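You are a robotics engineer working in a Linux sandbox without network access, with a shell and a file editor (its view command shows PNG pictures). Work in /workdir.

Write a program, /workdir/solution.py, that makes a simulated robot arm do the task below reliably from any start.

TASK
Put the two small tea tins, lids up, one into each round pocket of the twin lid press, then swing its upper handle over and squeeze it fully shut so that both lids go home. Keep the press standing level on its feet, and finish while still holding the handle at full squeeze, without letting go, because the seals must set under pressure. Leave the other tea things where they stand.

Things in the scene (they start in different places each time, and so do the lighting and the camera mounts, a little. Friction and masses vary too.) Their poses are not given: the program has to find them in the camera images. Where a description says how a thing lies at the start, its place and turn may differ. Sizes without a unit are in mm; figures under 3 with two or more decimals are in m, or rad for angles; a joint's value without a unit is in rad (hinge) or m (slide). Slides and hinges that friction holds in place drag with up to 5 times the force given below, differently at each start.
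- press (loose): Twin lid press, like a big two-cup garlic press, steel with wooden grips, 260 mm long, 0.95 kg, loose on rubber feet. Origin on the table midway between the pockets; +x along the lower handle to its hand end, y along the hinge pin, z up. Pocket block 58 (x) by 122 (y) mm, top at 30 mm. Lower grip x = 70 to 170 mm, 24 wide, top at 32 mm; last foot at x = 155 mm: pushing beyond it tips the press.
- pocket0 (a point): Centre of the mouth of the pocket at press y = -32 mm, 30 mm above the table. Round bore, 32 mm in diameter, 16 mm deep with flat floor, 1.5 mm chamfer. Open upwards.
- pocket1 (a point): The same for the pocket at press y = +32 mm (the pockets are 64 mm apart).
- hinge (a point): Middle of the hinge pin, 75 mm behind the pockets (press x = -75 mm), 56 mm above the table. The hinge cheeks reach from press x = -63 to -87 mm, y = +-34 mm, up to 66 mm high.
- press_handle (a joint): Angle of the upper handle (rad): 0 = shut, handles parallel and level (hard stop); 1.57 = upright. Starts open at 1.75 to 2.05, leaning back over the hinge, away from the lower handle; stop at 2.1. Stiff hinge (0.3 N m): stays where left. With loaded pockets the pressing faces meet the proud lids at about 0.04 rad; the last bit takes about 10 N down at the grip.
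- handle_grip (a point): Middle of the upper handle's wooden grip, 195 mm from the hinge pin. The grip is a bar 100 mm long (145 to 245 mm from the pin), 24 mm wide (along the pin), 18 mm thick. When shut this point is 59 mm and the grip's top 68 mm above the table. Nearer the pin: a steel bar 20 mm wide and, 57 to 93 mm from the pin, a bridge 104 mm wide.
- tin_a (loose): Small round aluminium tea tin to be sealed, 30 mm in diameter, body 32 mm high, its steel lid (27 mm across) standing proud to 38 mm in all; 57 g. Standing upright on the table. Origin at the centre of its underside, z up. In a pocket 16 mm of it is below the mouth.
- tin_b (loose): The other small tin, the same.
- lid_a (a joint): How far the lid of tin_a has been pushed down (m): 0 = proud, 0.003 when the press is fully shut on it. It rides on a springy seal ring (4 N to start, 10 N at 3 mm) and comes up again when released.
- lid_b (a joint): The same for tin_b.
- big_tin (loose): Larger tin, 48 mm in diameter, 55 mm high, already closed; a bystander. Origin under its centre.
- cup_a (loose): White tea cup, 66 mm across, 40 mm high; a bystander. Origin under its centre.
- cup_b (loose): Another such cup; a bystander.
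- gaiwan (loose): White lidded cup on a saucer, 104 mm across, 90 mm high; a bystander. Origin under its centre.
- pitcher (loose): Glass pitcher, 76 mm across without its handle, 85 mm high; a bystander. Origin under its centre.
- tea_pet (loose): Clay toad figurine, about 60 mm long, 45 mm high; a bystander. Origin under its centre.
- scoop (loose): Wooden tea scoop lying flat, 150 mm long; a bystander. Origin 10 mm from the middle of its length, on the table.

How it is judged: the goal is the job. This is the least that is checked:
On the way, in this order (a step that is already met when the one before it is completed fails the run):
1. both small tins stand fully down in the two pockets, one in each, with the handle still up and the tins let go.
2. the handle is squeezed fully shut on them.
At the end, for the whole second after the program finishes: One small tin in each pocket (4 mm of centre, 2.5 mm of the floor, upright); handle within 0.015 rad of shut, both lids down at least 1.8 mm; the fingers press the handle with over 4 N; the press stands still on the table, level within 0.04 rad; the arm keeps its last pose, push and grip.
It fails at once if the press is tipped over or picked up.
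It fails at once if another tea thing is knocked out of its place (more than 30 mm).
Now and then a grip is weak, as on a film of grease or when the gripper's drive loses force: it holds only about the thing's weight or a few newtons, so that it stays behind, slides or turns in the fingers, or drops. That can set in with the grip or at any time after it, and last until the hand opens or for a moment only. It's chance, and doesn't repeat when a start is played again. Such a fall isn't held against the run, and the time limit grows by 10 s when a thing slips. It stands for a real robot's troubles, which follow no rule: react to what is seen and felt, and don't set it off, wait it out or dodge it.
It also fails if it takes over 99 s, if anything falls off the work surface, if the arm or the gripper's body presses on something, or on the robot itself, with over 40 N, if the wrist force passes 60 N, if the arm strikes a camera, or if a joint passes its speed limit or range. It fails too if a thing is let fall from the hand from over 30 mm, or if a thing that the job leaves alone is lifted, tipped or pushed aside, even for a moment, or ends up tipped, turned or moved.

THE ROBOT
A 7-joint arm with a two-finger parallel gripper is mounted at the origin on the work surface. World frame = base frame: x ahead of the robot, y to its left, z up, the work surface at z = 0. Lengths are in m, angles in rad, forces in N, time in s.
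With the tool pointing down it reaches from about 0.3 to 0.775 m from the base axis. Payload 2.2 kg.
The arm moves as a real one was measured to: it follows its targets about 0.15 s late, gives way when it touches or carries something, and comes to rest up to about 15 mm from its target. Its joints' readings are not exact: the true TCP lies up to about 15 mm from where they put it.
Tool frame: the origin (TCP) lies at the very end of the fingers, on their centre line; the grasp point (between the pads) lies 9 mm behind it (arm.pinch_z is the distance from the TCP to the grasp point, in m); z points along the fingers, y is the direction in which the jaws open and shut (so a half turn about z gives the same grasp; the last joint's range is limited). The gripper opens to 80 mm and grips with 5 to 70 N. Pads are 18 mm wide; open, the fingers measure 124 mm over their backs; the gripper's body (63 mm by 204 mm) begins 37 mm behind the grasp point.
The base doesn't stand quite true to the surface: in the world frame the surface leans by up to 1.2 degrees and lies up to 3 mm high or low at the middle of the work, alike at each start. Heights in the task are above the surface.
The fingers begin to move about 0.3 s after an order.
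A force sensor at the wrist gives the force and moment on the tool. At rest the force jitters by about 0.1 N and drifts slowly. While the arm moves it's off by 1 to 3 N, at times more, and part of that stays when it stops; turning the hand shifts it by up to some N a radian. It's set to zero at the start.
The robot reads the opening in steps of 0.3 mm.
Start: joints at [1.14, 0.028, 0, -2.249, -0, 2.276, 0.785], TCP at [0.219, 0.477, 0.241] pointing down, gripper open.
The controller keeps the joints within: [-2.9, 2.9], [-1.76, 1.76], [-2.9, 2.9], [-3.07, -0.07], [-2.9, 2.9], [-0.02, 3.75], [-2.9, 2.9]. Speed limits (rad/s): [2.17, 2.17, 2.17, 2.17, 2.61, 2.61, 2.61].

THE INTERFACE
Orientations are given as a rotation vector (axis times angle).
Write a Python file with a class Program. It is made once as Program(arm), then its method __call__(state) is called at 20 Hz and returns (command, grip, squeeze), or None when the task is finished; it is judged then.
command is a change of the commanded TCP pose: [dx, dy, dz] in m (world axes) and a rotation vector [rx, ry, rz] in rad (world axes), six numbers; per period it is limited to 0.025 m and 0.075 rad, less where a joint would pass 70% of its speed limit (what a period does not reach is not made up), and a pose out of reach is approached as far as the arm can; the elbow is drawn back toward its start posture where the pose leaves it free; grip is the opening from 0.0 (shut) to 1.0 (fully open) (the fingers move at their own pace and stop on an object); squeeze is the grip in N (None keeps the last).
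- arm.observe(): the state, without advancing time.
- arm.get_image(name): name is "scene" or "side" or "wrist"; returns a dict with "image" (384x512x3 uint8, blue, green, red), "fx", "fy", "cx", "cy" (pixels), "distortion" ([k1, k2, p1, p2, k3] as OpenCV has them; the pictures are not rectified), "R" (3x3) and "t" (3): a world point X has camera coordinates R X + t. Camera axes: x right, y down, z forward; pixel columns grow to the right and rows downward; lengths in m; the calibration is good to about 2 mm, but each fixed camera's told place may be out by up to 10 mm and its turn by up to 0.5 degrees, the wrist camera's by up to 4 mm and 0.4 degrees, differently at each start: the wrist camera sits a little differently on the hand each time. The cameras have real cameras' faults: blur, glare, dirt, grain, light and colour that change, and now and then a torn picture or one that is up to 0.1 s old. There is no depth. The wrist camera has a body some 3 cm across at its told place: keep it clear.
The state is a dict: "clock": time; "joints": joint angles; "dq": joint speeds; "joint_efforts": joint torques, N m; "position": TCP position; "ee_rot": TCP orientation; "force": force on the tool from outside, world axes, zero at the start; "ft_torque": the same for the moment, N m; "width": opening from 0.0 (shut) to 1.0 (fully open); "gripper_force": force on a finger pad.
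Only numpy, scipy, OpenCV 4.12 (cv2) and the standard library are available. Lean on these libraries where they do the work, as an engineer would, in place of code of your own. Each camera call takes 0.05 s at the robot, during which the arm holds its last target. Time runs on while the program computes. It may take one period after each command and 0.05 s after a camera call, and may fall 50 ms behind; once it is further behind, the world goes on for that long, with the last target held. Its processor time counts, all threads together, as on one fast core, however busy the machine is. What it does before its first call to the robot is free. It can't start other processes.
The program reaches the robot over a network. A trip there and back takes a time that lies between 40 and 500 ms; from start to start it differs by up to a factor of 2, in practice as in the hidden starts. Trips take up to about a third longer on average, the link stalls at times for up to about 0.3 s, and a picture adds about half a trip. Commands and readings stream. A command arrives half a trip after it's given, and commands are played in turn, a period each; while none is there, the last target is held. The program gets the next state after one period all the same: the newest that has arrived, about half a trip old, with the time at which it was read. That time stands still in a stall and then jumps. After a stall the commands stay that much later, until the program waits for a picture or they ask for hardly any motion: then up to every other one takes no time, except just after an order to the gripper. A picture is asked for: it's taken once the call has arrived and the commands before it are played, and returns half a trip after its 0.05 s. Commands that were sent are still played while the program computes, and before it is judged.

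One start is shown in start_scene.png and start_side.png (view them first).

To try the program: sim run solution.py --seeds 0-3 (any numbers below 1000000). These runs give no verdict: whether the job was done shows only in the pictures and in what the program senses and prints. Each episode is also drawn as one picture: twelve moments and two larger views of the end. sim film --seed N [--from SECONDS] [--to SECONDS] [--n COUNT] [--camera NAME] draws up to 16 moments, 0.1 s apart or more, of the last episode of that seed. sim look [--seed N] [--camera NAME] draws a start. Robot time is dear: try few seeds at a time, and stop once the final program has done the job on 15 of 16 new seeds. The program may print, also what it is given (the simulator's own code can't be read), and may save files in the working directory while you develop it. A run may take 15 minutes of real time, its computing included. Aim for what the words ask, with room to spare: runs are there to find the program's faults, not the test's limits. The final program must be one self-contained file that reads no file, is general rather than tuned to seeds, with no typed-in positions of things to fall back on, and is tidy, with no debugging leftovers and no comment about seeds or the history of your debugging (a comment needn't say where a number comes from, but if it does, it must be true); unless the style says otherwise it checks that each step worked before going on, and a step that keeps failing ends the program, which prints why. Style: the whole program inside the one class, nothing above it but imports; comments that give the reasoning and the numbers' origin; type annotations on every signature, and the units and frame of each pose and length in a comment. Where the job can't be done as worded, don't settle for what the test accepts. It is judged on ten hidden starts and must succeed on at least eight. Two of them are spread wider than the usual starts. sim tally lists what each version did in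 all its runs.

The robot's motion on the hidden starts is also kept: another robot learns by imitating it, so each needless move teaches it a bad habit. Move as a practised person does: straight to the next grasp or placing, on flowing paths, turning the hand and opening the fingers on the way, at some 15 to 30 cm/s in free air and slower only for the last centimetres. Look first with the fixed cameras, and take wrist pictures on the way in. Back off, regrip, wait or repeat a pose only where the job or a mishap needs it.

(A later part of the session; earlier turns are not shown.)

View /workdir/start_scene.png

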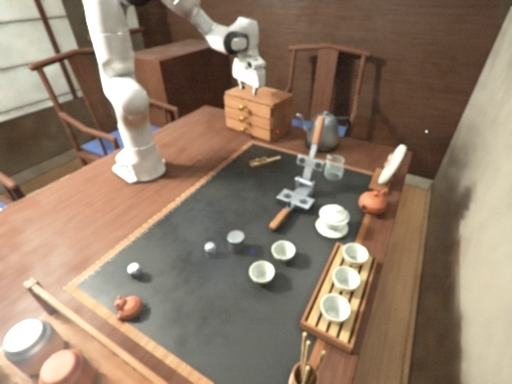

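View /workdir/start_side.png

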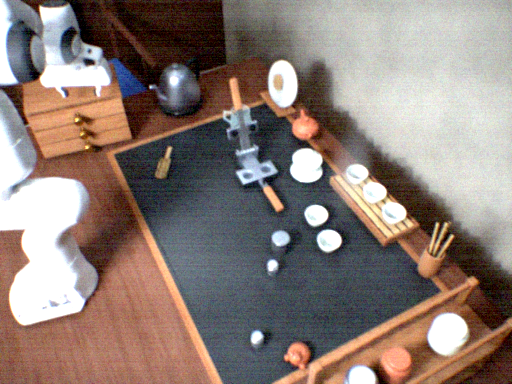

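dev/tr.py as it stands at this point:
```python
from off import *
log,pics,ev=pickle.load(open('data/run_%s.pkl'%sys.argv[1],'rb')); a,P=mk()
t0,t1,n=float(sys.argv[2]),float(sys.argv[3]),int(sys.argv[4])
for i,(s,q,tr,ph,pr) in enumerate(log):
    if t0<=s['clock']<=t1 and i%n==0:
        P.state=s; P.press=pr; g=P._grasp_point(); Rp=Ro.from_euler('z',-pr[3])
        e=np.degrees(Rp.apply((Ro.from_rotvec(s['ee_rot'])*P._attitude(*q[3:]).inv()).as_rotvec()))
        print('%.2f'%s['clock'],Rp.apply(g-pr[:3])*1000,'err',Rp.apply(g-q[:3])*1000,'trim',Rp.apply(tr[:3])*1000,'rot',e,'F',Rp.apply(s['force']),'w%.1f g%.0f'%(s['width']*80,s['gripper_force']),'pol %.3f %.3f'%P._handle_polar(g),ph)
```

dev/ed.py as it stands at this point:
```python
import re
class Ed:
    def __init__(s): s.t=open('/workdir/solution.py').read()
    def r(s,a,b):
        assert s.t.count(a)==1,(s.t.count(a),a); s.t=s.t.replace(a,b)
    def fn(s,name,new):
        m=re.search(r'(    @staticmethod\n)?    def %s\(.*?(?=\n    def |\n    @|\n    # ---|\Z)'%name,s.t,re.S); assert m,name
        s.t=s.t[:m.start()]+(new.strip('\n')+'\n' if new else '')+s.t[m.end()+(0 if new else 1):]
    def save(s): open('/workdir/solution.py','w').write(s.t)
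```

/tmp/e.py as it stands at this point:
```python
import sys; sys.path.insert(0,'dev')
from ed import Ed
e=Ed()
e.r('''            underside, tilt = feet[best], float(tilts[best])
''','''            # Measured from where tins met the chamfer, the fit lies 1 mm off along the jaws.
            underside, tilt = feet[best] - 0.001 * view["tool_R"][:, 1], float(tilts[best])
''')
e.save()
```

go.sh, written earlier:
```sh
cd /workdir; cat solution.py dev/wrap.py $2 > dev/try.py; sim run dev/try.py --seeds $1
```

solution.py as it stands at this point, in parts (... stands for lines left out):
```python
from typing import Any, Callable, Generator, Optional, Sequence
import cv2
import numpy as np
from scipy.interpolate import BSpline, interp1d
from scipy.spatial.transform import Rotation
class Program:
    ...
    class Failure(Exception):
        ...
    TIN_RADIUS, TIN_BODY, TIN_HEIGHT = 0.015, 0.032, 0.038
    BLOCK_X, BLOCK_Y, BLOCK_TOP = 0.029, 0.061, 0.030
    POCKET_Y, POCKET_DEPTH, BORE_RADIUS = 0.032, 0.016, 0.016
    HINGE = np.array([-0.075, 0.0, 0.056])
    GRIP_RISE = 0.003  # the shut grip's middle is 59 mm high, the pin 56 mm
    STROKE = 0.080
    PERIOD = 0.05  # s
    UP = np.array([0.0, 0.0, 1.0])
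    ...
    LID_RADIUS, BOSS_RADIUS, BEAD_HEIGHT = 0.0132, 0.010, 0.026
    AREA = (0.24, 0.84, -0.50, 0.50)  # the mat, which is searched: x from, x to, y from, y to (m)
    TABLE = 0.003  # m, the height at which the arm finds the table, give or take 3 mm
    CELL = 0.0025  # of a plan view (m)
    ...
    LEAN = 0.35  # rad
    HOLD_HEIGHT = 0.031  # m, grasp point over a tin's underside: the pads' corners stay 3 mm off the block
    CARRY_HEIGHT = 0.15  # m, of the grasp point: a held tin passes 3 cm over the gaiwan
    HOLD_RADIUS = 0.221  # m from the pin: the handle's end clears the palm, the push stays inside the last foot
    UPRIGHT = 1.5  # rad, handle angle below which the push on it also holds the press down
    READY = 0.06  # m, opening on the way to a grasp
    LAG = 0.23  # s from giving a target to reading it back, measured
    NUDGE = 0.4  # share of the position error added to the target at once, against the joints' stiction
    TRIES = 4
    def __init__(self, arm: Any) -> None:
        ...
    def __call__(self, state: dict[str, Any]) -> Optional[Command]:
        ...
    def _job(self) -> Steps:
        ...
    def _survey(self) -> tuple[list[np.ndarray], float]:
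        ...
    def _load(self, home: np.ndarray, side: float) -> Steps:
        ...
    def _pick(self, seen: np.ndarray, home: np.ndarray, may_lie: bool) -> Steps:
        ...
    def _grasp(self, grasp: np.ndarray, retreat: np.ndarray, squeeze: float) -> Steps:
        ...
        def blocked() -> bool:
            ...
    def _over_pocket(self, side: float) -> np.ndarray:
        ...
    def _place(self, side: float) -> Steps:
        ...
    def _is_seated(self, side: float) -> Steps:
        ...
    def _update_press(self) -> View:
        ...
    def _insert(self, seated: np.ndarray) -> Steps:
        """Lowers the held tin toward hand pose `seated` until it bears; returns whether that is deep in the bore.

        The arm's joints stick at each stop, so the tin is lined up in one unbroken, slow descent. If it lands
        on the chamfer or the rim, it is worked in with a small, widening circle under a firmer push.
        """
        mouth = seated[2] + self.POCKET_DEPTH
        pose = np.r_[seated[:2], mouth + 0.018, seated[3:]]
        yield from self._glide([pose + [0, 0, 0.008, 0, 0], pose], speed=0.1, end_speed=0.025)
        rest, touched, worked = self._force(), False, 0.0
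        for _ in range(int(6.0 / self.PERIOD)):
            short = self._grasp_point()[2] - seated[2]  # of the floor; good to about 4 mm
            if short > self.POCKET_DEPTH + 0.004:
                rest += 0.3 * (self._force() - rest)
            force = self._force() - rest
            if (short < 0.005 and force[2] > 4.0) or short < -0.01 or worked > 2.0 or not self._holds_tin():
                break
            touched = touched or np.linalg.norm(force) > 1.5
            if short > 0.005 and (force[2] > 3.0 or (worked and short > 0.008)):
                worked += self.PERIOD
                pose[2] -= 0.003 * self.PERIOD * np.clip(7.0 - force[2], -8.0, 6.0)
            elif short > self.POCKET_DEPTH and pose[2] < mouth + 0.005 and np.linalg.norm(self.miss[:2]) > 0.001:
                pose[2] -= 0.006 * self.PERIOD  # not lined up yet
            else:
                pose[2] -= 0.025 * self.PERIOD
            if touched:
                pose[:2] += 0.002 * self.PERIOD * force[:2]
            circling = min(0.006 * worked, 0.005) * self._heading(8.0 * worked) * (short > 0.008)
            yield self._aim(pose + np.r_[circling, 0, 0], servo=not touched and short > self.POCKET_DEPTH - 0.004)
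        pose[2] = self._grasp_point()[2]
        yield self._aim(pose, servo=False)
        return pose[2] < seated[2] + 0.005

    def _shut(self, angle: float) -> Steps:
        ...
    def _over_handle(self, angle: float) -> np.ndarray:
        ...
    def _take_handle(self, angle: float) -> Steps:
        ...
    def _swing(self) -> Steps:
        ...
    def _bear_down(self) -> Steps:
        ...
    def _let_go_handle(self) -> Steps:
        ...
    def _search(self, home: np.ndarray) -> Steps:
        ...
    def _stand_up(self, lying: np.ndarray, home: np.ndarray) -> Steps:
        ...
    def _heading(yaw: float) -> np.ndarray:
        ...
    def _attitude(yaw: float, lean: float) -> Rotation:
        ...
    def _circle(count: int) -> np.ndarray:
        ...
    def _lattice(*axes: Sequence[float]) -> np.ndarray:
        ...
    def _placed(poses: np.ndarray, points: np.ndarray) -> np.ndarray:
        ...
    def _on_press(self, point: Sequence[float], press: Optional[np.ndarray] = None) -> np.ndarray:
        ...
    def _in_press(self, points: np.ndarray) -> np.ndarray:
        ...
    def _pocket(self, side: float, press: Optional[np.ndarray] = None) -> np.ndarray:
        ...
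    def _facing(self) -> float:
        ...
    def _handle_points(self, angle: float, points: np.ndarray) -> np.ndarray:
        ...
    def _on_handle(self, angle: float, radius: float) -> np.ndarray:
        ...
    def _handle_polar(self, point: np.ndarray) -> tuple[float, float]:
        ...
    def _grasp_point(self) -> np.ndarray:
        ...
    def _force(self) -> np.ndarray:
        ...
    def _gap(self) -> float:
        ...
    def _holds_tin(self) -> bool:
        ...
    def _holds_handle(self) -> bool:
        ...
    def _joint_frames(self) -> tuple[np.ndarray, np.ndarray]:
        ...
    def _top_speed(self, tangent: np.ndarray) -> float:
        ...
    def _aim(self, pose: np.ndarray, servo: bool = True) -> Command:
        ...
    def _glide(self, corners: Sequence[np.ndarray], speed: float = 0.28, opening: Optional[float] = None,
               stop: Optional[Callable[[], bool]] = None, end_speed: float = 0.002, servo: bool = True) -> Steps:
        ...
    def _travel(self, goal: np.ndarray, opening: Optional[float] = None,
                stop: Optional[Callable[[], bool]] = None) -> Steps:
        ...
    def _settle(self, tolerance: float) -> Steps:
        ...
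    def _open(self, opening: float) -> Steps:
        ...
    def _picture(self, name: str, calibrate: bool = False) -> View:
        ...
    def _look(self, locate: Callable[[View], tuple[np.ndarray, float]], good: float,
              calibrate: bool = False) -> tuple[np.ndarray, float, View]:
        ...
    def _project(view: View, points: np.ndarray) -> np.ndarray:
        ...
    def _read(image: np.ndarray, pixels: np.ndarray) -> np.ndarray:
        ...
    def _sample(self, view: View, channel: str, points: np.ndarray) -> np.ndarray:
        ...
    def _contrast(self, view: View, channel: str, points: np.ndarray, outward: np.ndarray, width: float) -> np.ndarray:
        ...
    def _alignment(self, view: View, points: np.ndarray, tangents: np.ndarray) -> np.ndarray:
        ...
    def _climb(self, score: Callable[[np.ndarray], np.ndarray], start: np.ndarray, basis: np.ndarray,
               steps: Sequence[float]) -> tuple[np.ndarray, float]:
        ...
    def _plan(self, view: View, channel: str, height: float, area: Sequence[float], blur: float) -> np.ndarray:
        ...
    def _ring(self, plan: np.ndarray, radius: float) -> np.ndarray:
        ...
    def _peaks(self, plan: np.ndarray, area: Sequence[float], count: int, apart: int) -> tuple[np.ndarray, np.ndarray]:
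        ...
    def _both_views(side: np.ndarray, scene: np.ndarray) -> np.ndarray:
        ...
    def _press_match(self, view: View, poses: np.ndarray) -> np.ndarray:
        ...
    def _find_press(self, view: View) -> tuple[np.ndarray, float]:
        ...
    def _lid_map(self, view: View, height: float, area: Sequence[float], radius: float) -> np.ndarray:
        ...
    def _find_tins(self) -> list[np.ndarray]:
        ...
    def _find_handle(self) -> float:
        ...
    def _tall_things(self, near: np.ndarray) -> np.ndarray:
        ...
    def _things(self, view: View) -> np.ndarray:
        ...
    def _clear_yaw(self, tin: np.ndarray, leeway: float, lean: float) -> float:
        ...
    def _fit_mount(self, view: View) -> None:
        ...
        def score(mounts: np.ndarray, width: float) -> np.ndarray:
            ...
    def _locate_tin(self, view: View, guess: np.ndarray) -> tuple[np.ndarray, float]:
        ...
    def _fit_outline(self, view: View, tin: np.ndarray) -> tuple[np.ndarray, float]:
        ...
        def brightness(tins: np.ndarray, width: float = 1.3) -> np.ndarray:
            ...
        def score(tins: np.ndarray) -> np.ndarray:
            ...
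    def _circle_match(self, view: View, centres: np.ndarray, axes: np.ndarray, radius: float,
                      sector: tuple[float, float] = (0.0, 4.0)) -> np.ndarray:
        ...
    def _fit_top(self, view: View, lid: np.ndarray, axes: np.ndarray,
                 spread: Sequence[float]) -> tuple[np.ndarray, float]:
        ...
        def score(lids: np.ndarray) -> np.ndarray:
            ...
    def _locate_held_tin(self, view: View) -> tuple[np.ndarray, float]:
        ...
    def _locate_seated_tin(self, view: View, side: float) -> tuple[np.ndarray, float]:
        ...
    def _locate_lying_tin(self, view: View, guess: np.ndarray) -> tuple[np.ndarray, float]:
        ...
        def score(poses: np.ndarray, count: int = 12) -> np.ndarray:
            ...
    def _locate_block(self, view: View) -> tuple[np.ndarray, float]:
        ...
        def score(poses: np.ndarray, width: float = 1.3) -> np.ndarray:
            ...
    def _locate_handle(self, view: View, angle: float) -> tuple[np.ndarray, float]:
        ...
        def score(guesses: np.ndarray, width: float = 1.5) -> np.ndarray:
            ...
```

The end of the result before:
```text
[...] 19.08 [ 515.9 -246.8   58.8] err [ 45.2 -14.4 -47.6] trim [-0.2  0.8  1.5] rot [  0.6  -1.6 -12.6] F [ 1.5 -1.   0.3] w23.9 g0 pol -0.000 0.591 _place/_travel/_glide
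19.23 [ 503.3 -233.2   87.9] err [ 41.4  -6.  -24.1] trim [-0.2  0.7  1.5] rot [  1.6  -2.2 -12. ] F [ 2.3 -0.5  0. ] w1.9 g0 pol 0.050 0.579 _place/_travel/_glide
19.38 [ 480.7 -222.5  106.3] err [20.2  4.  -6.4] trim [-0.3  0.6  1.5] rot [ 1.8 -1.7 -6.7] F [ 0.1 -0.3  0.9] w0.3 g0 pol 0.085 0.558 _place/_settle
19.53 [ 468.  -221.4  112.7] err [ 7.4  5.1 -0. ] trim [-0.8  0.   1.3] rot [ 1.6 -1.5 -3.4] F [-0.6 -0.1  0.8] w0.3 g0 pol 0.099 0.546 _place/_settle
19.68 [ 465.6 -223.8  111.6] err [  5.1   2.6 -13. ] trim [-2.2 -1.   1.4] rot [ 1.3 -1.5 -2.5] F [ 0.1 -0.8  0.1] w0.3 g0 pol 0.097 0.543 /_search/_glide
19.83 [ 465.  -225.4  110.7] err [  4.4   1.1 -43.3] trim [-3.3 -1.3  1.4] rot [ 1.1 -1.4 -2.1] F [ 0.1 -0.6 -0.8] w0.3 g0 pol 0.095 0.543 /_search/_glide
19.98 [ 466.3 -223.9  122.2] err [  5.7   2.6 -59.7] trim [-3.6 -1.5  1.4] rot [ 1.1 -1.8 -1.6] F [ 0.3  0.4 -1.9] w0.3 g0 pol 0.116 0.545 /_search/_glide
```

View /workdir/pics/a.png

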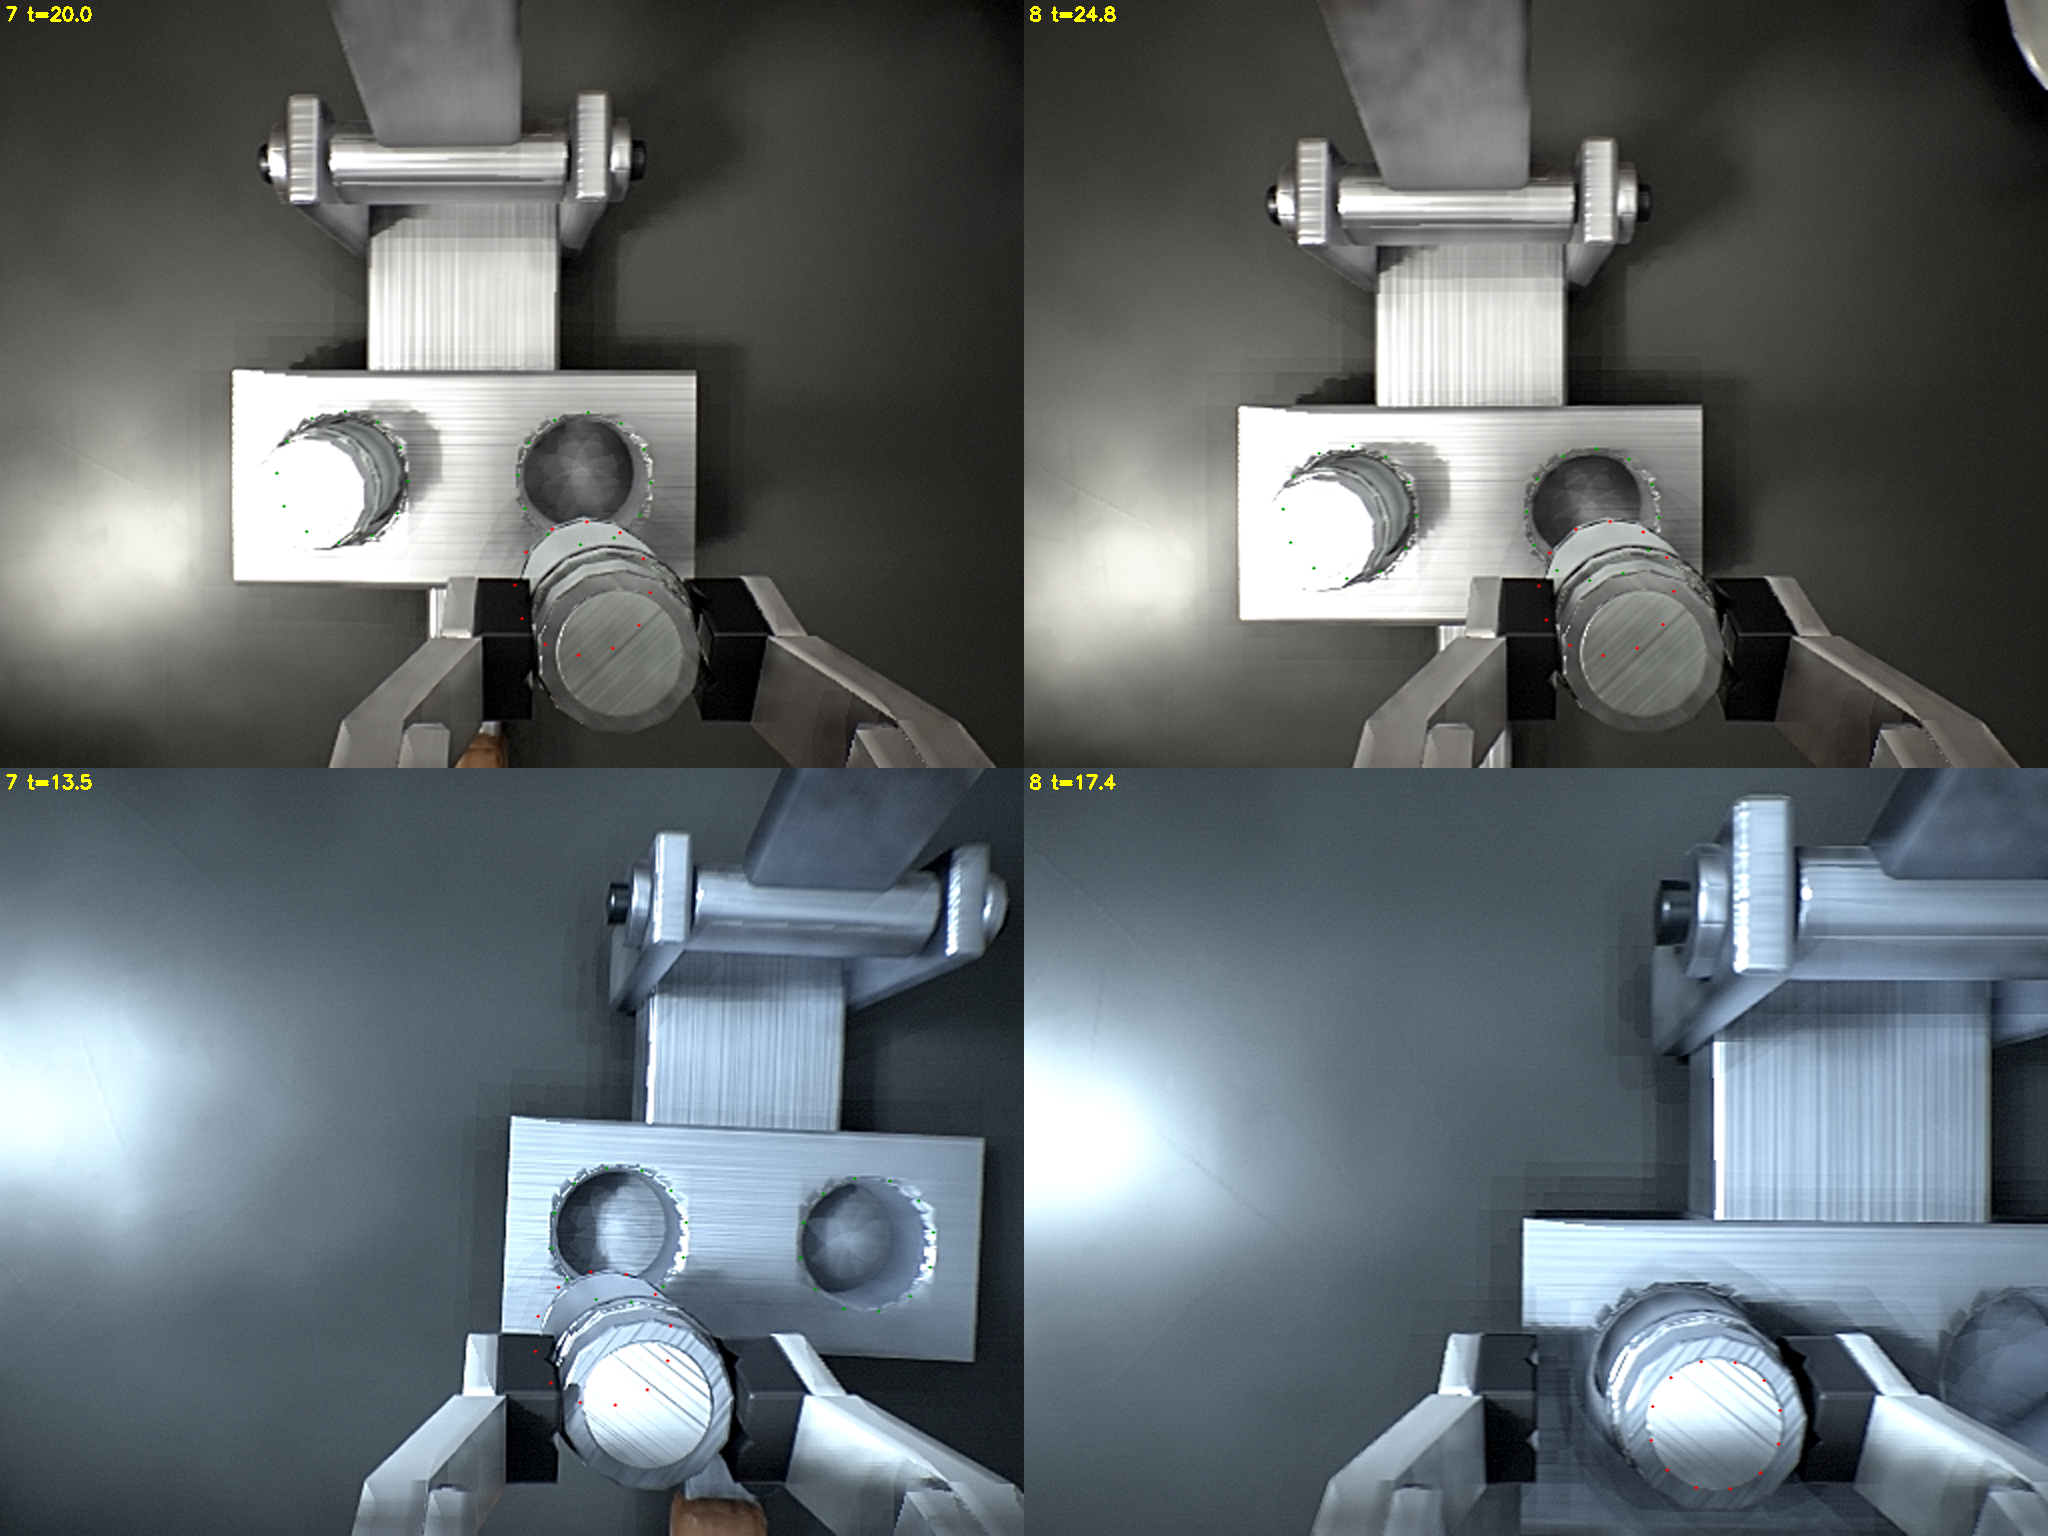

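```bash
cd /workdir; python3 dev/tr.py 5913 15 18.2 2 | cut -c1-160; python3 dev/tr.py 5911 26.4 28.6 3 | cut -c1-160
```

```text
15.01 [  1.4 -31.2  65.9] err [ 1.2 -0.1  3.2] trim [-2.1  5.2  0.8] rot [-0.1 -0.3  0.4] F [ 0.2  0.1 -0.1] w28.3 g23 pol 0.090 0.077 _place//_insert
15.11 [  1.3 -31.2  65.3] err [ 1.1 -0.1  3.2] trim [-2.4  5.2  0.6] rot [-0.1 -0.3  0.3] F [ 0.3  0.1 -0.3] w28.3 g23 pol 0.083 0.077 _place//_insert
15.21 [  1.  -31.3  64.5] err [ 0.8 -0.2  3. ] trim [-2.6  5.2  0.5] rot [-0.1 -0.3  0.3] F [ 0.3  0.  -0.4] w28.3 g23 pol 0.072 0.076 _place//_insert
15.31 [  0.6 -31.4  63.6] err [ 0.4 -0.2  4.6] trim [-2.7  5.3  0.4] rot [-0.1 -0.2  0.2] F [ 0.1  0.1 -0.3] w28.3 g23 pol 0.061 0.076 _place//_insert
15.41 [  0.3 -31.3  62.7] err [ 0.1 -0.2  6.2] trim [-2.7  5.3  0.3] rot [-0.1 -0.2  0.2] F [-0.1  0.3 -0.3] w28.3 g23 pol 0.050 0.076 _place//_insert
15.51 [  0.2 -31.3  61.7] err [ 0.1 -0.1  7.7] trim [-2.8  5.3  0.3] rot [-0.  -0.2  0.1] F [ 0.2  0.1 -0.2] w28.3 g23 pol 0.036 0.075 _place//_insert
15.61 [  0.3 -31.4  59.7] err [ 0.1 -0.3  8.2] trim [-2.8  5.4  0.3] rot [-0.1 -0.3  0.1] F [ 0.1  0.4 -0.1] w28.3 g23 pol 0.010 0.075 _place//_insert
15.71 [  0.3 -31.6  57.1] err [ 0.1 -0.5  8. ] trim [-3.   5.6  0.3] rot [-0.1 -0.3 -0. ] F [ 0.  -0.1 -0.4] w28.3 g23 pol -0.026 0.075 _place//_insert
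15.81 [  0.1 -31.6  54.3] err [-0.  -0.5  7.8] trim [-3.   5.6  0.3] rot [-0.1 -0.3 -0.1] F [ 0.2  0.2 -0.4] w28.3 g23 pol -0.063 0.075 _place//_insert
15.91 [ -0.1 -31.5  51.6] err [-0.2 -0.3  7.6] trim [-3.   5.6  0.3] rot [-0.1 -0.3 -0.2] F [ 0.   0.2 -0.1] w28.3 g23 pol -0.098 0.075 _place//_insert
16.01 [ -0.3 -31.3  49.1] err [-0.4 -0.2  7.6] trim [-3.   5.6  0.3] rot [-0.2 -0.3 -0.3] F [ 0.2 -0.2 -0.2] w28.3 g23 pol -0.132 0.075 _place//_insert
16.11 [ -0.4 -31.3  46.7] err [-0.5 -0.1  7.6] trim [-3.   5.6  0.3] rot [-0.2 -0.3 -0.4] F [ 0.2 -0.1 -0.6] w28.3 g23 pol -0.164 0.075 _place//_insert
16.21 [ -0.5 -31.3  44.2] err [-0.7 -0.1  7.7] trim [-3.   5.6  0.3] rot [-0.2 -0.3 -0.4] F [ 0.1  0.  -0.6] w28.3 g23 pol -0.197 0.075 _place//_insert
16.31 [ -0.6 -31.3  41.7] err [-0.8 -0.1  7.7] trim [-3.   5.6  0.3] rot [-0.2 -0.3 -0.5] F [-0.2  0.2 -0.8] w28.3 g23 pol -0.229 0.076 _place//_insert
16.41 [ -0.8 -30.9  39.9] err [-1.   0.3  8.3] trim [-3.   5.6  0.3] rot [-0.2 -0.3 -0.6] F [ 0.5 -0.6  2.1] w28.3 g23 pol -0.254 0.076 _place//_insert
16.51 [ -0.9 -30.7  38.9] err [-1.1  0.7  9.9] trim [-3.   5.6  0.3] rot [-0.2 -0.3 -0.6] F [ 0.4 -0.7  2.5] w28.3 g23 pol -0.266 0.076 _place//_insert
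16.61 [ -0.8 -30.8  37.4] err [-1.1  0.8 10.9] trim [-3.   5.6  0.3] rot [-0.2 -0.3 -0.7] F [ 0.3 -0.9  3.4] w28.3 g24 pol -0.284 0.076 _place//_insert
16.71 [ -1.3 -30.8  36.7] err [-1.6  0.7  0. ] trim [-3.   5.6  0.3] rot [-0.2 -0.2 -0.7] F [ 0.7 -2.7  6.2] w28.3 g22 pol -0.296 0.076 _place/_open
16.81 [ -1.5 -30.9  36.5] err [-1.8  0.6 -0.1] trim [-3.   5.6  0.3] rot [-0.2 -0.2 -0.7] F [ 0.9 -3.4  9.2] w28.3 g24 pol -0.298 0.076 _place/_open
16.91 [ -1.7 -30.7  36.9] err [-2.   0.8  0.2] trim [-3.   5.6  0.3] rot [-0.2 -0.1 -0.8] F [ 0.7 -2.4  2.4] w28.3 g22 pol -0.295 0.076 _place/_open
17.01 [ -1.7 -30.7  36.9] err [-2.   0.8  0.3] trim [-3.   5.6  0.3] rot [-0.2 -0.1 -0.8] F [ 0.5 -2.4  1.7] w28.3 g23 pol -0.295 0.076 _place/_open
17.11 [ -1.8 -30.7  36.9] err [-2.1  0.8  0.3] trim [-3.   5.6  0.3] rot [-0.2 -0.1 -0.8] F [ 1.2 -6.5  3.4] w28.9 g3 pol -0.295 0.076 _place/_open
17.21 [ -2.1 -32.3  36.9] err [-2.5 -0.8 -1.8] trim [-2.7  5.7  0.2] rot [-0.3 -0.1 -0.7] F [ 2.2 -9.6  7.2] w36.6 g6 pol -0.297 0.075 /_pick/_travel/_glide
17.47 [ -2.6 -32.9  37. ] err [ -3.7  -1.4 -11.6] trim [-2.1  6.   0.2] rot [-0.3  0.  -0.6] F [ 1.3 -8.6  5.7] w43.9 g5 pol -0.297 0.075 /_pick/_travel/_glide
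17.57 [ -2.6 -32.9  37. ] err [ -8.1  -1.6 -28.9] trim [-1.6  6.2  0.2] rot [-0.3  0.  -0.4] F [ 0.6 -8.7  5.5] w43.9 g5 pol -0.297 0.075 /_pick/_travel/_glide
17.67 [ -2.3 -32.1  37.8] err [-21.2  -1.6 -50. ] trim [-1.4  6.3  0.2] rot [-0.2  0.1  0.4] F [-0.8 -2.2 -0.7] w43.9 g0 pol -0.286 0.075 /_pick/_travel/_glide
17.77 [  0.2 -24.8  45.1] err [-39.4   4.5 -60.4] trim [-1.4  6.2  0.2] rot [0.7 0.1 1.4] F [ 0.4 -0.5 -1. ] w43.9 g0 pol -0.183 0.076 /_pick/_travel/_glide
17.87 [  6.5 -16.4  60.9] err [-57.1  11.4 -57.2] trim [-1.4  6.   0.3] rot [2.  0.  2.5] F [ 0.7  0.3 -1.8] w43.9 g0 pol 0.024 0.082 /_pick/_travel/_glide
17.97 [ 19.5 -10.1  83.3] err [-69.6  16.2 -43.6] trim [-1.5  5.8  0.3] rot [2.5 0.2 3.5] F [-1.1  2.   0.5] w43.9 g0 pol 0.251 0.098 /_pick/_travel/_glide
18.07 [ 43.3  -8.  104.5] err [-72.1  16.8 -28.7] trim [-1.5  5.6  0.3] rot [2.4 0.1 3.7] F [-0.8  0.8  0.9] w44.8 g0 pol 0.366 0.128 /_pick/_travel/_glide
18.17 [ 72.2  -9.5 119.4] err [-69.7  13.8 -18.2] trim [-1.5  5.4  0.4] rot [ 2.  -0.2  3.3] F [-0.2  1.1  1.7] w52.5 g0 pol 0.388 0.160 /_pick/_travel/_glide
26.47 [-1.5 31.9 66. ] err [ 0.6 -0.5  5.1] trim [-1.7  4.3  0.8] rot [-1.   0.2 -0.1] F [ 0.4  0.  -0.4] w28.0 g45 pol 0.095 0.074 _place//_insert
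26.62 [-1.5 32.3 64.3] err [ 0.6 -0.   6.3] trim [-1.8  4.5  0.4] rot [-0.9  0.1 -0. ] F [ 0.1  0.2 -0.6] w28.0 g45 pol 0.072 0.074 _place//_insert
26.77 [-1.5 32.6 62.8] err [0.5 0.3 8.5] trim [-2.   4.6  0.3] rot [-0.7  0.1  0. ] F [ 0.   0.1 -0.2] w28.0 g45 pol 0.052 0.074 _place//_insert
26.92 [-1.4 32.5 60.6] err [ 0.6  0.2 10. ] trim [-2.1  4.6  0.2] rot [-0.6 -0.   0. ] F [ 0.2 -0.1 -0.3] w28.0 g45 pol 0.021 0.074 _place//_insert
27.07 [-1.1 32.3 56.8] err [ 0.9 -0.  10. ] trim [-2.6  4.7  0.2] rot [-0.5 -0.1 -0. ] F [ 0.1  0.1 -0.3] w28.0 g45 pol -0.030 0.074 _place//_insert
27.22 [-1.1 32.4 52.8] err [1.  0.1 9.7] trim [-2.6  4.7  0.2] rot [-0.4 -0.2 -0. ] F [-0.1  0.2 -0.6] w28.0 g45 pol -0.084 0.074 _place//_insert
27.37 [-1.3 32.6 48.8] err [0.7 0.3 9.5] trim [-2.6  4.7  0.2] rot [-0.3 -0.3  0. ] F [ 0.3  0.3 -0.4] w28.0 g45 pol -0.138 0.074 _place//_insert
27.52 [-1.4 32.5 44.9] err [0.6 0.1 9.4] trim [-2.6  4.7  0.2] rot [-0.3 -0.3  0.1] F [ 0.3 -0.1 -0.6] w28.0 g45 pol -0.190 0.074 _place//_insert
27.67 [-1.5 32.6 43.6] err [ 0.5  0.3 -0. ] trim [-2.6  4.7  0.2] rot [-0.1 -0.4  0.2] F [ 6.2 -6.3 11.1] w28.0 g45 pol -0.207 0.075 _place/_open
27.82 [-1.5 32.7 43.7] err [0.5 0.4 0.1] trim [-2.6  4.7  0.2] rot [-0.1 -0.4  0.4] F [ 5.9 -6.6  8.1] w28.0 g45 pol -0.206 0.075 _place/_open
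27.97 [-1.5 32.7 43.8] err [0.5 0.4 0.1] trim [-2.6  4.7  0.2] rot [-0.1 -0.5  0.4] F [ 5.8 -6.2  7.9] w28.0 g45 pol -0.205 0.074 _place/_open
28.11 [-1.8 33.1 44. ] err [0.2 0.8 0.3] trim [-2.6  4.7  0.2] rot [-0.  -0.5  0.4] F [ 0.2  0.4 -0.3] w32.8 g0 pol -0.203 0.074 _place/_open
28.49 [-2.6 34.1 44.8] err [ -0.6   1.8 -10.9] trim [-2.4  4.2  0.1] rot [ 0.1 -0.6  0.5] F [ 0.1  0.  -0.1] w43.9 g0 pol -0.194 0.073 _glide
```

```bash
cd /workdir; cat > /tmp/e.py <<'E'
import sys; sys.path.insert(0,'dev')
from ed import Ed
e=Ed()
e.r('''                pose[2] -= 0.003 * self.PERIOD * np.clip(7.0 - force[2], -8.0, 6.0)
''','''                pose[2] -= 0.003 * self.PERIOD * np.clip(6.0 - force[2], -8.0, 6.0)
                pose[:2] += 2.5 * self.PERIOD * (seated - np.r_[self._grasp_point(), 0, 0])[:2]  # a push bends the arm aside
'''.replace("(seated - np.r_[self._grasp_point(), 0, 0])[:2]","(seated[:2] - self._grasp_point()[:2])").replace("  # a push bends the arm aside","  # a push bends the arm"))
e.r('''        pose[2] = self._grasp_point()[2]
        yield self._aim(pose, servo=False)
        return pose[2] < seated[2] + 0.005
''','''        # Ease off: where the tin has slid up between them, the fingers would open against the block.
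        reached = self._grasp_point()[2]
        pose[2] = max(reached + 0.0015, seated[2] - 0.003)
        yield self._aim(pose, servo=False)
        return reached < seated[2] + 0.005
''')
e.save()
E
python3 /tmp/e.py; sed -n '/def _insert/,/def _shut/p' solution.py
cat > dev/bias.py <<'E'

_W=Program
class Program(_W):
    k=0
    def _locate_held_tin(self,v):
        h,t=super()._locate_held_tin(v); self.k+=1
        a=int(abs(self.press_seen[0])*1e3)+self.k*2.2; d=.0026*np.array([np.cos(a),np.sin(a),0]); print('offset',d*1e3)
        return h+d,t
E
bash dev/go.sh 108,110 dev/bias.py | grep -v "_locate_tin\|_pick\|_is_seated\|_block\|held"
```

```text
    def _insert(self, seated: np.ndarray) -> Steps:
        """Lowers the held tin toward hand pose `seated` until it bears; returns whether that is deep in the bore.

        The arm's joints stick at each stop, so the tin is lined up in one unbroken, slow descent. If it lands
        on the chamfer or the rim, it is worked in with a small, widening circle under a firmer push.
        """
        mouth = seated[2] + self.POCKET_DEPTH
        pose = np.r_[seated[:2], mouth + 0.018, seated[3:]]
        yield from self._glide([pose + [0, 0, 0.008, 0, 0], pose], speed=0.1, end_speed=0.025)
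        rest, touched, worked = self._force(), False, 0.0
        for _ in range(int(6.0 / self.PERIOD)):
            short = self._grasp_point()[2] - seated[2]  # of the floor; good to about 4 mm
            if short > self.POCKET_DEPTH + 0.004:
                rest += 0.3 * (self._force() - rest)
            force = self._force() - rest
            if (short < 0.005 and force[2] > 4.0) or short < -0.01 or worked > 2.0 or not self._holds_tin():
                break
            touched = touched or np.linalg.norm(force) > 1.5
            if short > 0.005 and (force[2] > 3.0 or (worked and short > 0.008)):
                worked += self.PERIOD
                pose[2] -= 0.003 * self.PERIOD * np.clip(6.0 - force[2], -8.0, 6.0)
                pose[:2] += 2.5 * self.PERIOD * (seated[:2] - self._grasp_point()[:2])  # a push bends the arm
            elif short > self.POCKET_DEPTH and pose[2] < mouth + 0.005 and np.linalg.norm(self.miss[:2]) > 0.001:
                pose[2] -= 0.006 * self.PERIOD  # not lined up yet
            else:
                pose[2] -= 0.025 * self.PERIOD
            if touched:
                pose[:2] += 0.002 * self.PERIOD * force[:2]
            circling = min(0.006 * worked, 0.005) * self._heading(8.0 * worked) * (short > 0.008)
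            yield self._aim(pose + np.r_[circling, 0, 0], servo=not touched and short > self.POCKET_DEPTH - 0.004)
        # Ease off: where the tin has slid up between them, the fingers would open against the block.
        reached = self._grasp_point()[2]
        pose[2] = max(reached + 0.0015, seated[2] - 0.003)
        yield self._aim(pose, servo=False)
        return reached < seated[2] + 0.005

    def _shut(self, angle: float) -> Steps:
seed 108: ran (56.13 s, 0.65 s of it while the program computed)
  peaks (forces smoothed over 0.04 s; joint_speed as a share of its limit): {'wrist_N': 30.12, 'joint_speed': 0.5}
  printed:
    0.6 _survey (([ 667.5 -267.5    0. ] [ 535. -330.    0.]) 1.910) 
    log 11371
    offset [-2.32547768  1.16282137  0.        ]
    13.7 _insert False [-1.7 -0.8  8.8] T4.3
    offset [ 0.42840932 -2.56446202  0.        ]
    19.1 _insert False [-0.8  1.8 12. ] T4.3
    offset [1.82123896 1.85555616 0.        ]
    23.0 _insert True [ 1.4  0.9 -2.9] T2.9
    23.9 _locate_seated_tin ([446.6  89.2  51.1] 0.609) [ -0.5 -31.   -3.5]
    offset [-2.57201164  0.38046828  0.        ]
    34.5 _insert False [-1.2  2.7 13.4] T3.8
    offset [ 1.20602449 -2.30336817  0.        ]
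    39.9 _insert False [-4.2 -1.  12.7] T4.4
    offset [1.15251812 2.33060121 0.        ]
    44.1 _insert True [ 1.5 -0.2 -1.2] T2.9
    45.0 _locate_seated_tin ([503.   58.7  52.2] 0.563) [ 0.3 32.4 -0.6]
    47.6 _locate_handle ([528.5 187.4 266.1] 0.435) polar(1.794 0.215)
    52.9 _swing True polar (0.105 0.222) F[ 0.6 -7.3  6.1] gap 22.9
    54.4 _bear_down True polar (-0.063 0.223) F[-7.7 -1.4 28.8] gap 22.6
seed 110: ran (40.55 s, 0.33 s of it while the program computed)
  peaks (forces smoothed over 0.04 s; joint_speed as a share of its limit): {'wrist_N': 27.39, 'joint_speed': 0.41}
  printed:
    0.5 _survey (([ 600. -215.    0.] [ 575.  -302.5    0. ]) 1.800) 
    log 11372
    offset [-0.67983257 -2.5095473   0.        ]
    13.5 _insert False [0.  2.8 8.3] T4.4
    offset [2.4290422 0.9272292 0.       ]
    17.6 _insert True [ 0.3 -0.1 -3.6] T3.1
    18.2 _locate_seated_tin ([586.3 199.6  51.8] 0.617) [  0.5 -30.9  -4.1]
    offset [-2.17915552  1.41819646  0.        ]
    28.9 _insert True [ 1.3 -2.  -3.4] T3.4
    29.6 _locate_seated_tin ([648.6 203.2  53.3] 0.606) [-1.3 31.3 -2. ]
    32.0 _locate_handle ([604.5 337.3 271.9] 0.349) polar(1.842 0.221)
    37.2 _swing True polar (0.090 0.226) F[ 3.5 -4.7  5.8] gap 22.9
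    38.9 _bear_down True polar (-0.051 0.227) F[-5.  -1.6 26.3] gap 22.9
seed 108 drawn, picture: /workdir/pics/film_75_108.png
seed 110 drawn, picture: /workdir/pics/film_75_110.png
2 run
```

```bash
cd /workdir; python3 dev/tr.py 11371 11 14 3 | cut -c1-130;echo;  python3 dev/tr.py 11371 16.6 19.2 3 | cut -c1-130; echo; python3 dev/tr.py 11372 11 13.7 3 | cut -c1-130
```

```text
11.04 [ -2.  -32.6  67.6] err [1.  0.8 3.3] trim [-2.6  4.2 -0. ] rot [-0.3 -0.1 -0.2] F [ 0.1  0.1 -0.7] w27.7 g45 pol 0.117 0.07
11.19 [ -2.7 -32.9  66.7] err [0.2 0.5 5.3] trim [-2.8  4.  -0.3] rot [-0.2 -0.1 -0.2] F [-0.1  0.4 -0.4] w27.7 g45 pol 0.106 0.07
11.34 [ -2.8 -33.1  65.5] err [0.1 0.3 7.9] trim [-2.8  4.  -0.4] rot [-0.2 -0.1 -0.1] F [ 0.1  0.2 -0.6] w27.7 g45 pol 0.090 0.07
11.49 [ -2.6 -33.5  63.4] err [ 0.3 -0.1  9.4] trim [-2.9  4.  -0.4] rot [-0.1 -0.1 -0.1] F [-0.1 -0.2 -0.3] w27.7 g45 pol 0.060 0
11.63 [ -2.7 -33.9  59.9] err [ 0.3 -0.5  9.7] trim [-3.   4.1 -0.4] rot [-0.  -0.1 -0. ] F [-0.1  0.4 -0.6] w27.7 g45 pol 0.013 0
11.79 [ -4.3 -32.6  59.3] err [-0.9  1.2  8.9] trim [-3.1  4.2 -0.5] rot [ 0.3  0.1 -0. ] F [ 0.9 -0.4  6.4] w27.7 g45 pol 0.004 0
11.94 [ -5.1 -32.   59.2] err [-3.2  4.2  7.5] trim [-3.1  4.2 -0.5] rot [ 0.5  0.2 -0.1] F [ 1.2 -0.7  8.3] w27.7 g45 pol 0.003 0
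12.09 [ -5.8 -31.8  59.2] err [-7.8  5.1  6.2] trim [-3.1  4.2 -0.5] rot [ 0.6  0.2 -0.1] F [ 1.3 -0.3  7.9] w27.7 g45 pol 0.003 0
12.24 [ -5.9 -31.9  59.2] err [-10.1   2.1   5.6] trim [-3.1  4.2 -0.5] rot [ 0.7  0.3 -0.2] F [0.3 0.5 6. ] w27.7 g45 pol 0.004 0
12.39 [ -5.  -31.5  59.1] err [-5.9  0.7  5.3] trim [-3.1  4.2 -0.5] rot [ 0.7  0.4 -0.2] F [-1.3 -0.6  5.9] w27.7 g45 pol 0.002 0
12.54 [ -3.1 -30.   59.1] err [0.1 7.  5. ] trim [-3.1  4.2 -0.5] rot [ 0.7  0.5 -0.3] F [-1.  -0.6  6.4] w27.7 g45 pol 0.001 0.07
12.69 [ -3.  -29.8  59.2] err [-2.1 13.9  4.7] trim [-3.1  4.2 -0.5] rot [ 0.7  0.5 -0.3] F [0.8 0.4 5.5] w27.7 g45 pol 0.003 0.07
12.84 [ -5.4 -31.7  59.3] err [-10.8  12.6   5.2] trim [-3.1  4.2 -0.5] rot [ 0.7  0.6 -0. ] F [1.  0.9 4.6] w27.7 g45 pol 0.004 0
12.99 [ -8.  -35.5  59. ] err [-17.    2.7   3.9] trim [-3.1  4.2 -0.5] rot [ 0.7  0.6 -0.1] F [0.2 1.7 9.4] w27.7 g45 pol 0.000 0
13.14 [ -5.8 -35.7  58.9] err [-11.4  -2.    1.7] trim [-3.1  4.2 -0.5] rot [ 0.8  0.7 -0.3] F [-1.6 -0.7 10.6] w27.7 g45 pol -0.0
13.29 [ -0.8 -32.6  58.8] err [-1.1  3.8  1.7] trim [-3.1  4.2 -0.5] rot [ 0.9  0.7 -0.7] F [-0.1  0.8  0.4] w27.7 g45 pol -0.002 
13.44 [  1.5 -31.7  57.6] err [ 2.3 11.2  3.1] trim [-3.1  4.2 -0.5] rot [ 0.9  0.5 -0.7] F [-0.8 -0.5 -0.6] w27.7 g45 pol -0.019 
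13.59 [ -0.1 -33.1  57.4] err [-3.6 11.5  5.6] trim [-3.1  4.2 -0.5] rot [ 0.9  0.5 -0.3] F [ 0.4  0.1 -0.5] w27.7 g45 pol -0.022 
13.74 [ -1.4 -34.6  56.4] err [-3.2  4.9 -3.9] trim [-3.4  3.6 -0.5] rot [ 0.9  0.4 -0.1] F [1.9 3.9 0. ] w27.7 g45 pol -0.035 0.0
13.89 [ -0.1 -34.7  54.8] err [ -4.6   3.6 -21.1] trim [-2.3  2.  -0.4] rot [ 1.   0.3 -0.3] F [-0.3  4.3 -0.3] w27.7 g45 pol -0.0

16.72 [ -0.3 -28.7  64.5] err [0.7 0.6 7.4] trim [-2.7  4.1  0.3] rot [-0.7 -0.4 -0.2] F [ 0.2  0.2 -0.4] w27.7 g45 pol 0.073 0.07
16.86 [ -0.7 -29.3  61.8] err [ 0.2 -0.1  8.4] trim [-2.9  4.1  0.2] rot [-0.5 -0.4 -0.1] F [ 0.  -0.4 -0.5] w27.7 g45 pol 0.038 0
17.02 [ -1.4 -29.4  59.1] err [-0.4 -0.3  8.2] trim [-2.9  4.4  0.1] rot [-0.3 -0.4  0. ] F [ 1.3 -1.3  6. ] w27.7 g45 pol 0.002 0
17.16 [ -2.5 -28.5  59.1] err [-1.3  1.7  8.7] trim [-2.9  4.4  0.1] rot [ 0.1 -0.3  0. ] F [ 0.8 -0.5  6.4] w27.7 g45 pol 0.001 0
17.32 [ -3.2 -28.   59. ] err [-4.4  4.4  7.9] trim [-2.9  4.4  0.1] rot [ 0.3 -0.1  0.1] F [ 1.1 -0.7  7.4] w27.7 g45 pol 0.000 0
17.47 [ -3.5 -27.9  59. ] err [-8.7  3.8  7. ] trim [-2.9  4.4  0.1] rot [ 0.4 -0.1  0. ] F [ 1.3 -0.2  7.4] w27.7 g45 pol 0.000 0
17.61 [ -3.3 -27.9  58.9] err [-8.8  0.6  6.4] trim [-2.9  4.4  0.1] rot [ 0.4  0.1 -0. ] F [-0.4 -0.3  6.4] w27.7 g45 pol -0.001 
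17.77 [ -2.2 -27.1  58.9] err [-3.2  1.5  6.1] trim [-2.9  4.4  0.1] rot [ 0.4  0.2 -0. ] F [-0.8 -0.9  6.3] w27.7 g45 pol -0.001 
17.92 [ -0.2 -25.5  59. ] err [1.3 9.6 5.6] trim [-2.9  4.4  0.1] rot [ 0.5  0.2 -0.2] F [-0.5 -0.7  6.4] w27.7 g45 pol -0.000 0.0
18.07 [ -0.8 -25.9  59.1] err [-3.4 14.5  6. ] trim [-2.9  4.4  0.1] rot [ 0.5  0.3 -0.2] F [0.9 0.5 4.2] w27.7 g45 pol 0.001 0.07
18.22 [ -4.6 -29.1  58.9] err [-13.3   9.2   6.3] trim [-2.9  4.4  0.1] rot [0.4 0.4 0.3] F [0.2 0.9 5.1] w27.7 g45 pol -0.001 0.0
18.37 [ -5.5 -31.4  58.6] err [-15.4   0.3   4.4] trim [-2.9  4.4  0.1] rot [ 0.6  0.4 -0.1] F [-1.3  1.3  9.7] w27.7 g45 pol -0.0
18.52 [ -2.7 -30.4  58.4] err [-7.9 -0.8  2.1] trim [-2.9  4.4  0.1] rot [ 0.7  0.4 -0.2] F [-0.8 -1.3 10.1] w27.7 g45 pol -0.008 
18.67 [  1.1 -27.2  58.8] err [0.  7.7 1.4] trim [-2.9  4.4  0.1] rot [ 0.8  0.5 -0.6] F [-0.4 -0.9  6.9] w27.7 g45 pol -0.003 0.0
18.82 [  1.4 -26.5  58.9] err [-1.7 14.4  2.4] trim [-2.9  4.4  0.1] rot [ 0.9  0.4 -0.4] F [ 0.3 -0.   2.6] w27.7 g45 pol -0.001 
18.96 [ -0.2 -27.7  58.9] err [-8.3 12.9  4. ] trim [-2.9  4.4  0.1] rot [ 0.9  0.4 -0.1] F [0.3 0.9 1.5] w27.7 g45 pol -0.001 0.0
19.12 [ -2.5 -31.5  58.6] err [-7.5  5.4 -7.7] trim [-2.9  2.9 -0.1] rot [0.7 0.5 0.3] F [-0.3  1.2  6.7] w27.7 g45 pol -0.006 0.0

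11.06 [ -4.8 -29.9  60. ] err [-0.  -0.6  6.1] trim [-0.2  5.6 -0.8] rot [-0.1 -0.   0.6] F [-0.1  0.  -0.5] w28.6 g11 pol 0.014 0
11.21 [ -4.8 -29.7  57.9] err [ 0.  -0.4  7.8] trim [-0.2  5.9 -0.8] rot [-0.1 -0.1  0.6] F [-0.3 -0.2  1. ] w28.6 g11 pol -0.015 
11.35 [ -4.6 -29.2  56.3] err [0.3 0.2 9.9] trim [-0.2  5.9 -0.8] rot [ 0.  -0.1  0.5] F [-0.5 -0.   1.2] w28.6 g11 pol -0.038 0.0
11.51 [ -4.6 -28.4  54.8] err [0.7 0.9 9.6] trim [-0.2  5.9 -0.8] rot [ 0.1 -0.1  0.4] F [ 0.1 -1.1  5.3] w28.0 g45 pol -0.060 0.0
11.66 [ -4.8 -27.8  54.7] err [1.4 3.3 8.8] trim [-0.2  5.9 -0.8] rot [ 0.2 -0.1  0.3] F [ 0.3 -1.2  8.1] w28.0 g45 pol -0.062 0.0
11.81 [ -5.1 -27.5  54.7] err [-0.6  6.4  7.6] trim [-0.2  5.9 -0.8] rot [ 0.3 -0.1  0.3] F [ 0.5 -0.8  7.9] w28.0 g45 pol -0.062 
11.96 [ -5.5 -27.4  54.7] err [-4.6  6.1  6.8] trim [-0.2  5.9 -0.8] rot [ 0.4 -0.1  0.4] F [ 0.7 -0.4  7. ] w28.0 g45 pol -0.062 
12.10 [ -5.4 -27.4  54.7] err [-4.7  2.7  6. ] trim [-0.2  5.9 -0.8] rot [ 0.4 -0.1  0.3] F [ 0.  -0.7  7.5] w28.0 g45 pol -0.062 
12.26 [ -5.2 -27.3  54.6] err [0.8 2.5 4.7] trim [-0.2  5.9 -0.8] rot [ 0.4 -0.1  0.3] F [-1.5 -0.9  8.4] w28.0 g45 pol -0.063 0.0
12.41 [ -4.5 -26.7  54.8] err [4.4 9.2 4.5] trim [-0.2  5.9 -0.8] rot [ 0.5 -0.1  0.3] F [-0.5 -0.7  5. ] w28.0 g45 pol -0.060 0.0
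12.56 [ -5.2 -26.9  54.8] err [-0.1 14.2  5. ] trim [-0.2  5.9 -0.8] rot [ 0.5 -0.1  0.3] F [0.8 0.4 4.4] w28.0 g45 pol -0.060 0.0
12.71 [ -8.3 -28.   54.6] err [-9.7 11.8  4.5] trim [-0.2  5.9 -0.8] rot [ 0.5 -0.2  0.6] F [ 0.4 -0.   8.2] w28.0 g45 pol -0.066 
12.86 [ -8.2 -28.4  54.4] err [-11.    6.    2.7] trim [-0.2  5.9 -0.8] rot [ 0.7 -0.3  0.6] F [-1.6  0.8  9. ] w28.0 g45 pol -0.0
13.01 [ -5.2 -28.1  54.5] err [-3.   4.3  1.4] trim [-0.2  5.9 -0.8] rot [ 0.8 -0.3  0.3] F [-1.8 -0.3  7.9] w28.0 g45 pol -0.064 
13.16 [ -1.3 -26.8  54.8] err [ 5.9 10.5  1.1] trim [-0.2  5.9 -0.8] rot [ 0.8 -0.3 -0.1] F [-0.5 -0.2  5.6] w28.0 g45 pol -0.058 
13.31 [ -1.8 -26.9  54.8] err [ 4.2 16.5  1.6] trim [-0.2  5.9 -0.8] rot [ 0.8 -0.3 -0. ] F [0.9 0.3 4.1] w28.0 g45 pol -0.058 0.0
13.46 [ -6.2 -28.4  54.6] err [-2.7 11.1 -1.5] trim [-0.2  5.9 -0.8] rot [ 0.8 -0.3  0.4] F [0.4 0.2 6.4] w28.0 g45 pol -0.063 0.0
13.61 [ -7.8 -30.6  54.5] err [ -5.8   9.  -13.5] trim [-0.4  3.6 -0.9] rot [ 0.7 -0.4  0.6] F [-1.   1.1  6.4] w28.0 g45 pol -0.0
```

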